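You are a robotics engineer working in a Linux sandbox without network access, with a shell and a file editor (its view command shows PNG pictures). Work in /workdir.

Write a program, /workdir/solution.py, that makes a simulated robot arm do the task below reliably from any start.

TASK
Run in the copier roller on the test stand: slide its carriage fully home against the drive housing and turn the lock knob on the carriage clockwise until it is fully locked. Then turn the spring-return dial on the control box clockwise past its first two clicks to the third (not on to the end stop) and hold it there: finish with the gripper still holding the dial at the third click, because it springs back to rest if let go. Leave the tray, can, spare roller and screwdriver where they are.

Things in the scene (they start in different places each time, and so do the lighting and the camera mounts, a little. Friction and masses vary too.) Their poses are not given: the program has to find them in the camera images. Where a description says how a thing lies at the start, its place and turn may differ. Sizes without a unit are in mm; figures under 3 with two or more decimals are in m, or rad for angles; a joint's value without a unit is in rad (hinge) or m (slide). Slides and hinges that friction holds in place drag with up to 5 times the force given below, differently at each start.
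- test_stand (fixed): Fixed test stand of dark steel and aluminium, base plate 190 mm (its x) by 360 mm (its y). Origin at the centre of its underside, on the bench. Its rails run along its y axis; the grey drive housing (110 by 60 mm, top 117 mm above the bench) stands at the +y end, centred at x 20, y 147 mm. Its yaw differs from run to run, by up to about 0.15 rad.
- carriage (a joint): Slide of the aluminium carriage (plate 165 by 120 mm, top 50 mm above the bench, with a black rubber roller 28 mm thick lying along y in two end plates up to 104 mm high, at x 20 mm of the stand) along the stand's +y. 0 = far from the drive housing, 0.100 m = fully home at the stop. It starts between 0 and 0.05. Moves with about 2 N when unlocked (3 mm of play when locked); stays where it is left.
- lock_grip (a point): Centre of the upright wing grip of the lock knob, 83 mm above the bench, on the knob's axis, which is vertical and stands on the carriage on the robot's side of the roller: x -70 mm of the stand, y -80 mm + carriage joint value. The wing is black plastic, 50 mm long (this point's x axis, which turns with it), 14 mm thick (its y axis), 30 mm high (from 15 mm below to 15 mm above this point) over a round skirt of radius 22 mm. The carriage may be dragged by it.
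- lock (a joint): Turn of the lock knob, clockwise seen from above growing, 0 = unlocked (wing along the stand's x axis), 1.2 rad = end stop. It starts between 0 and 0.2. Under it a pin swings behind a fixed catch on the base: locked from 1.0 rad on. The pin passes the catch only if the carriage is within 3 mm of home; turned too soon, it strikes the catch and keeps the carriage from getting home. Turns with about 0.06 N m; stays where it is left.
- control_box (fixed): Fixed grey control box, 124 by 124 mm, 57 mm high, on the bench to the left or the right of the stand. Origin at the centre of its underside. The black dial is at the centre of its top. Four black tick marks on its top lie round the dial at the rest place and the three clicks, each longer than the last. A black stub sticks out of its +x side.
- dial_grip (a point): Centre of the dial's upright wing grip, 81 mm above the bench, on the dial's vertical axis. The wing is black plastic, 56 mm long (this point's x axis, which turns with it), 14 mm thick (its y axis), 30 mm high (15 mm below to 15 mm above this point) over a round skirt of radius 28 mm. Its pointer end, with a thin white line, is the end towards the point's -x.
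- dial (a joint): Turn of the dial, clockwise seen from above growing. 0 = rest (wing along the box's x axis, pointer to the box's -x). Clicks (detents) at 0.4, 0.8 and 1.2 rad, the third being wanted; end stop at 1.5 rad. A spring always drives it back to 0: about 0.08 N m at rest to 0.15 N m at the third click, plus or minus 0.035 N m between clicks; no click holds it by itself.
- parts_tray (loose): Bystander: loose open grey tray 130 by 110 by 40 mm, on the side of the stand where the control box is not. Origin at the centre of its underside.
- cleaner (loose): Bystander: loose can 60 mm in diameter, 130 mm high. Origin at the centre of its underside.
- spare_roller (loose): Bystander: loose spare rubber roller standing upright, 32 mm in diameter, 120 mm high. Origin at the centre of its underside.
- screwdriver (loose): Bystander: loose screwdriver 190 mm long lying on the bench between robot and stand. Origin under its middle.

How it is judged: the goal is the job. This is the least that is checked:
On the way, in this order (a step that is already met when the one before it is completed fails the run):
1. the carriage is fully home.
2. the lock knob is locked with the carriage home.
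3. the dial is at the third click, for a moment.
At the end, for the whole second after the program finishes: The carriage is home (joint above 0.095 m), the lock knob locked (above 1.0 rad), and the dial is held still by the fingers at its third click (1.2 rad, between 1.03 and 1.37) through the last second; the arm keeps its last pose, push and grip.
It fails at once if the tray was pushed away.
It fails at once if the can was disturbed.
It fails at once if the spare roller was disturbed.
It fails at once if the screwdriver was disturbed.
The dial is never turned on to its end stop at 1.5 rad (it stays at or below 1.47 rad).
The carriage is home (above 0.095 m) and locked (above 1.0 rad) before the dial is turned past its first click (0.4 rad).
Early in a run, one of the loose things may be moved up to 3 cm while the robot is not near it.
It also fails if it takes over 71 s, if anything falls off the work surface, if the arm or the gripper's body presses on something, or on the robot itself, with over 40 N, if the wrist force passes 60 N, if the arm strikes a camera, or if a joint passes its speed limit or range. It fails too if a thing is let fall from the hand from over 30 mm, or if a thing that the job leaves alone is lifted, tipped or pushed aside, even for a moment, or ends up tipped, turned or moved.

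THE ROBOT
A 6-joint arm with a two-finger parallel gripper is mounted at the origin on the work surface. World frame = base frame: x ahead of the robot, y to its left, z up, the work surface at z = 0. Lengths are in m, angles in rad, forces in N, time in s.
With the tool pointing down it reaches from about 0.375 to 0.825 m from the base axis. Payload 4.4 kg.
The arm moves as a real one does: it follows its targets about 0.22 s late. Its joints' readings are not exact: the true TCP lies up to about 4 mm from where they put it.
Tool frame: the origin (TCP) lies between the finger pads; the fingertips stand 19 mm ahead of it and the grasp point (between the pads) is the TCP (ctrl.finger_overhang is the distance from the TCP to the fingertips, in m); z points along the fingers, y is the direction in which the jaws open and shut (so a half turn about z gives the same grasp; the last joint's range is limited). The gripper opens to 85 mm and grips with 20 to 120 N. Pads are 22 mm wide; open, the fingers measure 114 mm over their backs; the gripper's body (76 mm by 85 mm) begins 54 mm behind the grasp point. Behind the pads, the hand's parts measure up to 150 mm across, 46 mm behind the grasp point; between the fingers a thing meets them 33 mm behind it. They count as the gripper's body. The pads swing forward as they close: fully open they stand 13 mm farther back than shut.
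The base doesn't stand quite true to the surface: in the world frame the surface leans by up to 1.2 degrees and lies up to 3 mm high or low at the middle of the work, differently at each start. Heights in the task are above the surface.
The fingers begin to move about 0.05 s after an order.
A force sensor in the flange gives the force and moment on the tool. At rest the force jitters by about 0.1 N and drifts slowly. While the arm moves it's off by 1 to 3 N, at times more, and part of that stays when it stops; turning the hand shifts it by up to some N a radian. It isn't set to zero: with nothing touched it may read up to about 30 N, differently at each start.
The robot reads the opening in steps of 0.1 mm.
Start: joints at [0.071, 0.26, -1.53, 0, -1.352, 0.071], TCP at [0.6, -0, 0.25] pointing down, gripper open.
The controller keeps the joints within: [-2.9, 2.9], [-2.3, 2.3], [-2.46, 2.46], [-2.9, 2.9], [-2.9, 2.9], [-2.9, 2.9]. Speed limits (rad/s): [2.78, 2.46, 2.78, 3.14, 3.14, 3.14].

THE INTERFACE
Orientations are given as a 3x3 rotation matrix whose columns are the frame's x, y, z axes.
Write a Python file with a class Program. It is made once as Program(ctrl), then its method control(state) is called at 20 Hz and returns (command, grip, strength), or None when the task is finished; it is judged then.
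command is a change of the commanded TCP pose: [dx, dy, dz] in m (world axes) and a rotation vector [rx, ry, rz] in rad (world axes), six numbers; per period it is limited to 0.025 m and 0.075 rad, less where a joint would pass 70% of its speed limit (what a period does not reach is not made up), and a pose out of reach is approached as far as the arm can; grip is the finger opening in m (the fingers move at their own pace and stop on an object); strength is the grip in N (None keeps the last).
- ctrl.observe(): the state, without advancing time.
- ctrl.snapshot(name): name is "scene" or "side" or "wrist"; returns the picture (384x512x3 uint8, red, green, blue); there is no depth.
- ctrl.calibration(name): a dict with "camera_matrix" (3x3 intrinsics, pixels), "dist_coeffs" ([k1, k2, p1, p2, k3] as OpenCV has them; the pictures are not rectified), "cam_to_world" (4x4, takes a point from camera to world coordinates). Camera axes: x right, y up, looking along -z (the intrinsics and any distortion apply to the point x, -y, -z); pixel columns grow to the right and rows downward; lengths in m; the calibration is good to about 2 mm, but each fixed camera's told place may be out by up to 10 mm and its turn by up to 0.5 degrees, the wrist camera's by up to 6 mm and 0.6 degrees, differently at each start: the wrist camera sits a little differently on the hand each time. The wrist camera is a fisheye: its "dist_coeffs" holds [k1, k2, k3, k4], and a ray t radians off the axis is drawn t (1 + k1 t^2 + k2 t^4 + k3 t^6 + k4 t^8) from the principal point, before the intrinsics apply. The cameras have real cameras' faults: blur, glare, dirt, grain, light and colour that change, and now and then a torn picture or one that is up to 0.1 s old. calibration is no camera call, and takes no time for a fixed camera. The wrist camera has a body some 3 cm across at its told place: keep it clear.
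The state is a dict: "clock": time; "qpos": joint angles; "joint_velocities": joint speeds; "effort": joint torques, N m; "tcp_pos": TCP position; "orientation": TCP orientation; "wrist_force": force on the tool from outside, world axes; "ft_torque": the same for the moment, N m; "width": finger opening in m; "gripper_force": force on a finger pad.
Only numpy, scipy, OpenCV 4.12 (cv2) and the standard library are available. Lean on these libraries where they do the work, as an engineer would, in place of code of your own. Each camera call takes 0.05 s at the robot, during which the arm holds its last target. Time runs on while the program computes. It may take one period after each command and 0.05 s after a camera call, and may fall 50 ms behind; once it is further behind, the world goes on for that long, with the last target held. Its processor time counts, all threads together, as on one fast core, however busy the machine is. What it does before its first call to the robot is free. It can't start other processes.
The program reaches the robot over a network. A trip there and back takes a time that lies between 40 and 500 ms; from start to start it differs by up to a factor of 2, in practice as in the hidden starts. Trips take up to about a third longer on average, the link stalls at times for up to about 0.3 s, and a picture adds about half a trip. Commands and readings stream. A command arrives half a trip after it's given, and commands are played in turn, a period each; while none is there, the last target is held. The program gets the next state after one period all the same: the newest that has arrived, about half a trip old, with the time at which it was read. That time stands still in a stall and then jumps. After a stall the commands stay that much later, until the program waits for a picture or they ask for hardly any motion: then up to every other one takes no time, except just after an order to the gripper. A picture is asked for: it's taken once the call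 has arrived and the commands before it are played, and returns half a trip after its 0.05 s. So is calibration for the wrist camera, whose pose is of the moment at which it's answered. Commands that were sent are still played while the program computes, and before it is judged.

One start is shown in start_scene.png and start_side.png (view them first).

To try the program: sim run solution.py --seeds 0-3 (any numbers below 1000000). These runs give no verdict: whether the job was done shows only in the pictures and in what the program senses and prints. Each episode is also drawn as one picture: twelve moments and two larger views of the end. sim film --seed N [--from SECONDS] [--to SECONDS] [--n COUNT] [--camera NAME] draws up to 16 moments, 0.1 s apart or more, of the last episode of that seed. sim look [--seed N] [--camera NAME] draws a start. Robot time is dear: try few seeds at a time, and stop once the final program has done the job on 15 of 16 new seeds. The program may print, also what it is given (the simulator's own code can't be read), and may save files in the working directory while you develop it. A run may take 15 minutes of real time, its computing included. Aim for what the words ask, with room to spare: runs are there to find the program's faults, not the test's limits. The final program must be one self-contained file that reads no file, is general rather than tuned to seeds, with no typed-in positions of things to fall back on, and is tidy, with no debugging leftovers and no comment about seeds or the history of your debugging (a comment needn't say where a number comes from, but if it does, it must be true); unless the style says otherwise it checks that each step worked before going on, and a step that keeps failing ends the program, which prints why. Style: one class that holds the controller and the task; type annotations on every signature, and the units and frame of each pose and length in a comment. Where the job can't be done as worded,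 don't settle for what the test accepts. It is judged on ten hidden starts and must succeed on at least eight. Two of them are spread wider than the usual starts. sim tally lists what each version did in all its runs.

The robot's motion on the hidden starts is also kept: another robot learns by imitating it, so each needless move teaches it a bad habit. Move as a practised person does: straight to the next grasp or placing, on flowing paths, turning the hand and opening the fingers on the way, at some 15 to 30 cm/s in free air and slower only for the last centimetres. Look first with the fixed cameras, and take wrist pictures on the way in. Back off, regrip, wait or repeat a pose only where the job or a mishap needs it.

View /workdir/start_scene.png

View /workdir/start_side.png

```bash
cd /workdir; ls -la; sim --help; sim run --help; sim look --help; sim film --help; nproc; python3 -V
```

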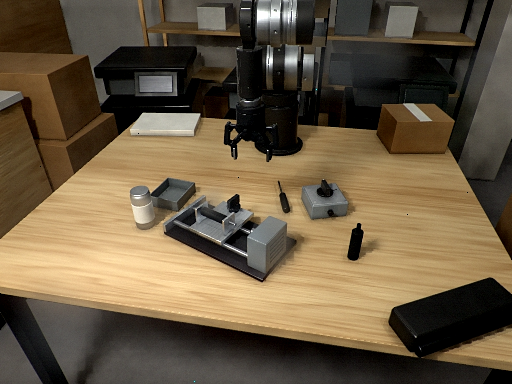

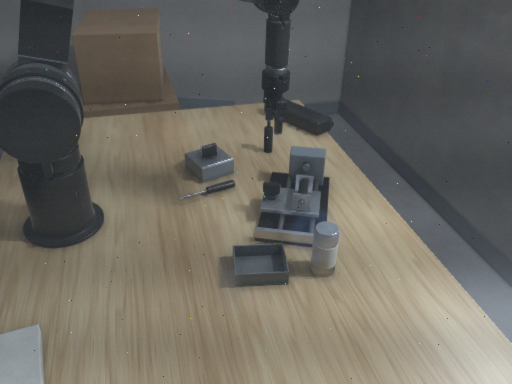

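```text
total 548
drwxr-xr-x  3 agent agent   4096 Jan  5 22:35 .
drwxr-xr-x 23 root  root    4096 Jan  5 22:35 ..
drwxr-xr-x  2 agent agent   4096 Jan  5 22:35 pics
-rw-r--r--  1 agent agent 302834 Jan  1  1970 start_scene.png
-rw-r--r--  1 agent agent 242925 Jan  1  1970 start_side.png
usage: sim [-h] {run,look,film,tally} ...

positional arguments:
  {run,look,film,tally}

options:
  -h, --help            show this help message and exit
usage: sim run [-h] [--seeds SEEDS] [--film] program

positional arguments:
  program

options:
  -h, --help     show this help message and exit
  --seeds SEEDS
  --film
usage: sim look [-h] [--seed SEED] [--camera CAMERA]

options:
  -h, --help       show this help message and exit
  --seed SEED
  --camera CAMERA
usage: sim film [-h] [--seed SEED] [--from START] [--to STOP] [--n N]
                [--camera CAMERA]

options:
  -h, --help       show this help message and exit
  --seed SEED
  --from START
  --to STOP
  --n N
  --camera CAMERA
4
Python 3.13.15
```

```bash
cd /workdir; for s in 1 2 3; do sim look --seed $s; done; sim look --seed 1 --camera wrist; ls -la pics; python3 -c "import cv2,scipy,numpy;print(cv2.__version__,scipy.__version__,numpy.__version__)"; pip list 2>/dev/null
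```

```text
picture: /workdir/pics/look_1.png
picture: /workdir/pics/look_2.png
picture: /workdir/pics/look_3.png
picture: /workdir/pics/look_4.png
total 1032
drwxr-xr-x 2 agent agent   4096 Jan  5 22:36 .
drwxr-xr-x 3 agent agent   4096 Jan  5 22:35 ..
-rw-r--r-- 1 agent agent 269037 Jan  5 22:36 look_1.png
-rw-r--r-- 1 agent agent 266886 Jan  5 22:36 look_2.png
-rw-r--r-- 1 agent agent 268486 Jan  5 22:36 look_3.png
-rw-r--r-- 1 agent agent 233801 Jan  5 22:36 look_4.png
4.12.0 1.16.1 2.3.5
```

View /workdir/pics/look_1.png

View /workdir/pics/look_2.png

View /workdir/pics/look_3.png

View /workdir/pics/look_4.png

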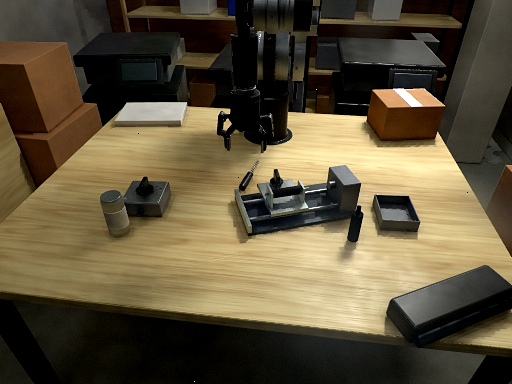

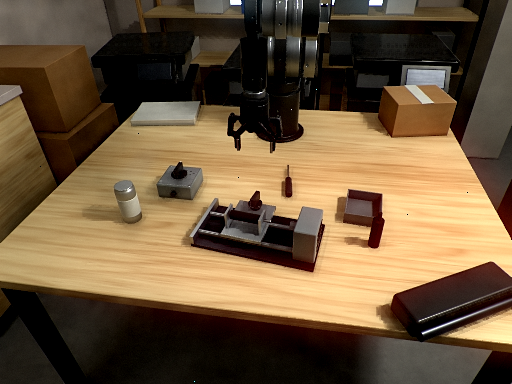

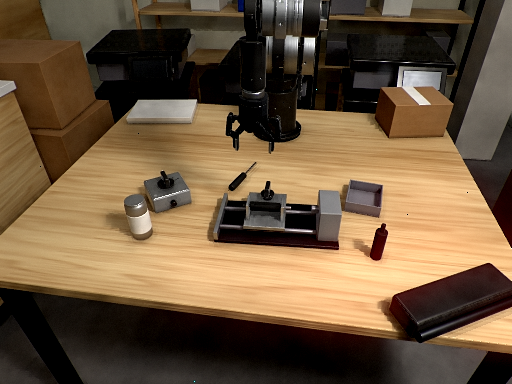

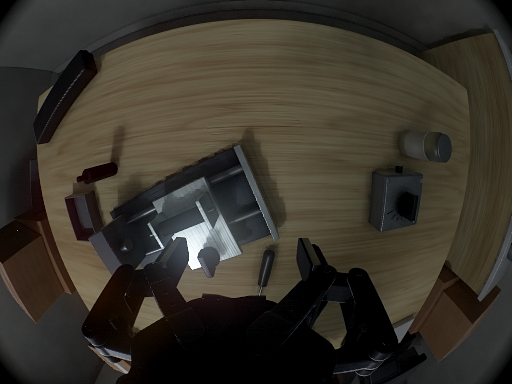

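```bash
cd /workdir; mkdir -p data dev; cat > dev/probe.py <<'E'
import numpy as np, pickle, time, os
class Program:
    def __init__(s, ctrl): s.c=ctrl; s.g=s.run()
    def control(s, st):
        s.st=st
        return next(s.g,None)
    def run(s):
        c=s.c; out=[]
        print(c.observe(), c.finger_overhang)
        for n in ['scene','side','wrist','scene','side','wrist']:
            t0=c.observe()['clock']; im=c.snapshot(n); t1=c.observe()['clock']; cal=c.calibration(n); t2=c.observe()['clock']
            print(n,t0,t1,t2)
            out.append(dict(name=n,im=im,cal=cal,st=c.observe()))
        for o in out[:3]: print(o['cal'])
        pickle.dump(out,open('data/start_%d.pkl'%time.time_ns(),'wb'))
        yield np.zeros(6),0.085,None
E
sim run dev/probe.py --seeds 0-1; ls data pics
```

```text
seed 0: ran (3.54 s)
  peaks (forces smoothed over 0.04 s; joint_speed as a share of its limit): {'wrist_N': 0.01, 'joint_speed': 0.0}
  printed:
    {'clock': 0.0, 'qpos': array([ 7.12042658e-02,  2.60506686e-01, -1.53044397e+00,  8.03467461e-05,
           -1.35169971e+00,  7.12949220e-02]), 'joint_velocities': array([ 0.00126889, -0.0008234 , -0.0026977 , -0.00117747, -0.00255952,
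           -0.00011401]), 'effort': array([-6.24964092e-01, -7.27391827e+01,  3.59790097e+01, -1.35443532e+00,
           -5.47938760e-03,  1.71440995e-03]), 'tcp_pos': array([ 5.99697864e-01, -7.89697045e-06,  2.49723171e-01]), 'orientation': array([[ 9.99999438e-01, -8.16114388e-06, -1.06060387e-03],
           [-8.15799019e-06, -1.00000000e+00,  2.97781677e-06],
           [-1.06060389e-03, -2.96916270e-06, -9.99999438e-01]]), 'wrist_force': array([  7.03113895,  13.03199942, -21.79786074]), 'ft_torque': array([ 0.24535491, -0.18207484, -0.02866896]), 'gripper_force': 0.0, 'width': 0.08537600000000001} 0.019
    scene 0.0 0.2 0.2
    side 0.2 0.5333 0.5333
    wrist 0.5333 0.8 0.9917
    scene 0.9917 1.2667 1.2667
    side 1.2667 1.575 1.575
    wrist 1.575 1.8917 2.0417
    {'camera_matrix': array([[369.616     ,   0.        , 258.42266667],
           [  0.        , 369.728     , 193.20133333],
           [  0.        ,   0.        ,   1.        ]]), 'dist_coeffs': array([ 5.900e-03, -4.444e-02, -1.500e-04, -7.000e-05,  3.001e-02]), 'cam_to_world': array([[-0.15598964, -0.59195477,  0.7907318 ,  1.46197526],
           [ 0.98753997, -0.11030803,  0.11223608,  0.14967136],
           [ 0.02078538,  0.79838693,  0.60178591,  0.77622524],
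           [ 0.        ,  0.        ,  0.        ,  1.        ]])}
    {'camera_matrix': array([[484.8       ,   0.        , 248.82266667],
           [  0.        , 484.256     , 178.32666667],
           [  0.        ,   0.        ,   1.        ]]), 'dist_coeffs': array([0., 0., 0., 0., 0.]), 'cam_to_world': array([[ 9.64244275e-01,  1.28485239e-01, -2.31785509e-01,
             2.22082226e-01],
           [-2.65012506e-01,  4.71318479e-01, -8.41205839e-01,
            -1.21804192e+00],
           [ 1.16226022e-03,  8.72553973e-01,  4.88516340e-01,
             7.88178374e-01],
           [ 0.00000000e+00,  0.00000000e+00,  0.00000000e+00,
             1.00000000e+00]])}
    {'camera_matrix': array([[198.5376,   0.    , 255.18  ],
           [  0.    , 198.5568, 198.5688],
           [  0.    ,   0.    ,   1.    ]]), 'dist_coeffs': array([-2.252e-02,  2.300e-03, -1.790e-03, -1.000e-05]), 'cam_to_world': array([[ 2.99846635e-04,  9.51318916e-01,  3.08208095e-01,
             6.79580990e-01],
           [-9.99998746e-01, -1.94113595e-04,  1.57202293e-03,
            -7.17039067e-03],
           [ 1.55532254e-03, -3.08208179e-01,  9.51317665e-01,
             3.72778210e-01],
           [ 0.00000000e+00,  0.00000000e+00,  0.00000000e+00,
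             1.00000000e+00]])}
seed 1: ran (2.98 s)
  peaks (forces smoothed over 0.04 s; joint_speed as a share of its limit): {'wrist_N': 0.02, 'joint_speed': 0.0}
  printed:
    {'clock': 0.0, 'qpos': array([ 7.12036848e-02,  2.60499103e-01, -1.53045027e+00,  7.61253972e-05,
           -1.35170257e+00,  7.13012269e-02]), 'joint_velocities': array([-4.82320134e-04,  4.69244687e-04, -2.25657169e-03,  7.40076002e-05,
            2.74914026e-03,  2.04835036e-03]), 'effort': array([-3.23997867e-01, -5.54432560e+01,  4.68898530e+01, -1.32230625e+00,
            5.32866055e-02,  4.06283884e-03]), 'tcp_pos': array([ 5.99694876e-01, -9.88861489e-06,  2.49724811e-01]), 'orientation': array([[ 9.99999436e-01, -1.41249741e-05, -1.06188625e-03],
           [-1.41263030e-05, -1.00000000e+00, -1.24388595e-06],
           [-1.06188623e-03,  1.25888577e-06, -9.99999436e-01]]), 'wrist_force': array([  1.80755751, -12.76733754,  -5.63014256]), 'ft_torque': array([-0.02778463,  0.08702404, -0.19079088]), 'gripper_force': 0.0, 'width': 0.08537600000000001} 0.019
    scene 0.0 0.1667 0.1667
    side 0.1667 0.35 0.35
    wrist 0.35 0.5417 0.7
    scene 0.7 0.9083 0.9083
    side 0.9083 1.1167 1.1167
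    wrist 1.1167 1.3333 1.525
    {'camera_matrix': array([[369.616     ,   0.        , 258.42266667],
           [  0.        , 369.728     , 193.20133333],
           [  0.        ,   0.        ,   1.        ]]), 'dist_coeffs': array([ 5.900e-03, -4.444e-02, -1.500e-04, -7.000e-05,  3.001e-02]), 'cam_to_world': array([[-0.1267418 , -0.56739593,  0.81363282,  1.4781752 ],
           [ 0.99187917, -0.08125376,  0.09784451,  0.13885063],
           [ 0.01059415,  0.81942643,  0.57308645,  0.71459694],
           [ 0.        ,  0.        ,  0.        ,  1.        ]])}
    {'camera_matrix': array([[484.8       ,   0.        , 248.82266667],
           [  0.        , 484.256     , 178.32666667],
           [  0.        ,   0.        ,   1.        ]]), 'dist_coeffs': array([0., 0., 0., 0., 0.]), 'cam_to_world': array([[ 0.95791455,  0.17994001, -0.22365444,  0.23502787],
           [-0.28410616,  0.4829407 , -0.82828254, -1.19438377],
           [-0.04102934,  0.8569655 ,  0.51373799,  0.82051417],
           [ 0.        ,  0.        ,  0.        ,  1.        ]])}
    {'camera_matrix': array([[198.5376,   0.    , 255.18  ],
           [  0.    , 198.5568, 198.5688],
           [  0.    ,   0.    ,   1.    ]]), 'dist_coeffs': array([-2.252e-02,  2.300e-03, -1.790e-03, -1.000e-05]), 'cam_to_world': array([[ 2.97006501e-04,  9.51319989e-01,  3.08204785e-01,
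             6.79579225e-01],
           [-9.99998744e-01, -1.97265830e-04,  1.57255526e-03,
            -7.17066051e-03],
           [ 1.55680152e-03, -3.08204865e-01,  9.51318736e-01,
             3.72782107e-01],
           [ 0.00000000e+00,  0.00000000e+00,  0.00000000e+00,
             1.00000000e+00]])}
seed 0 drawn, picture: /workdir/pics/film_2_0.png
seed 1 drawn, picture: /workdir/pics/film_2_1.png
2 run
data:
start_1799188724383386905.pkl
start_1799188725120003002.pkl

pics:
film_2_0.png
film_2_1.png
look_1.png
look_2.png
look_3.png
look_4.png
```

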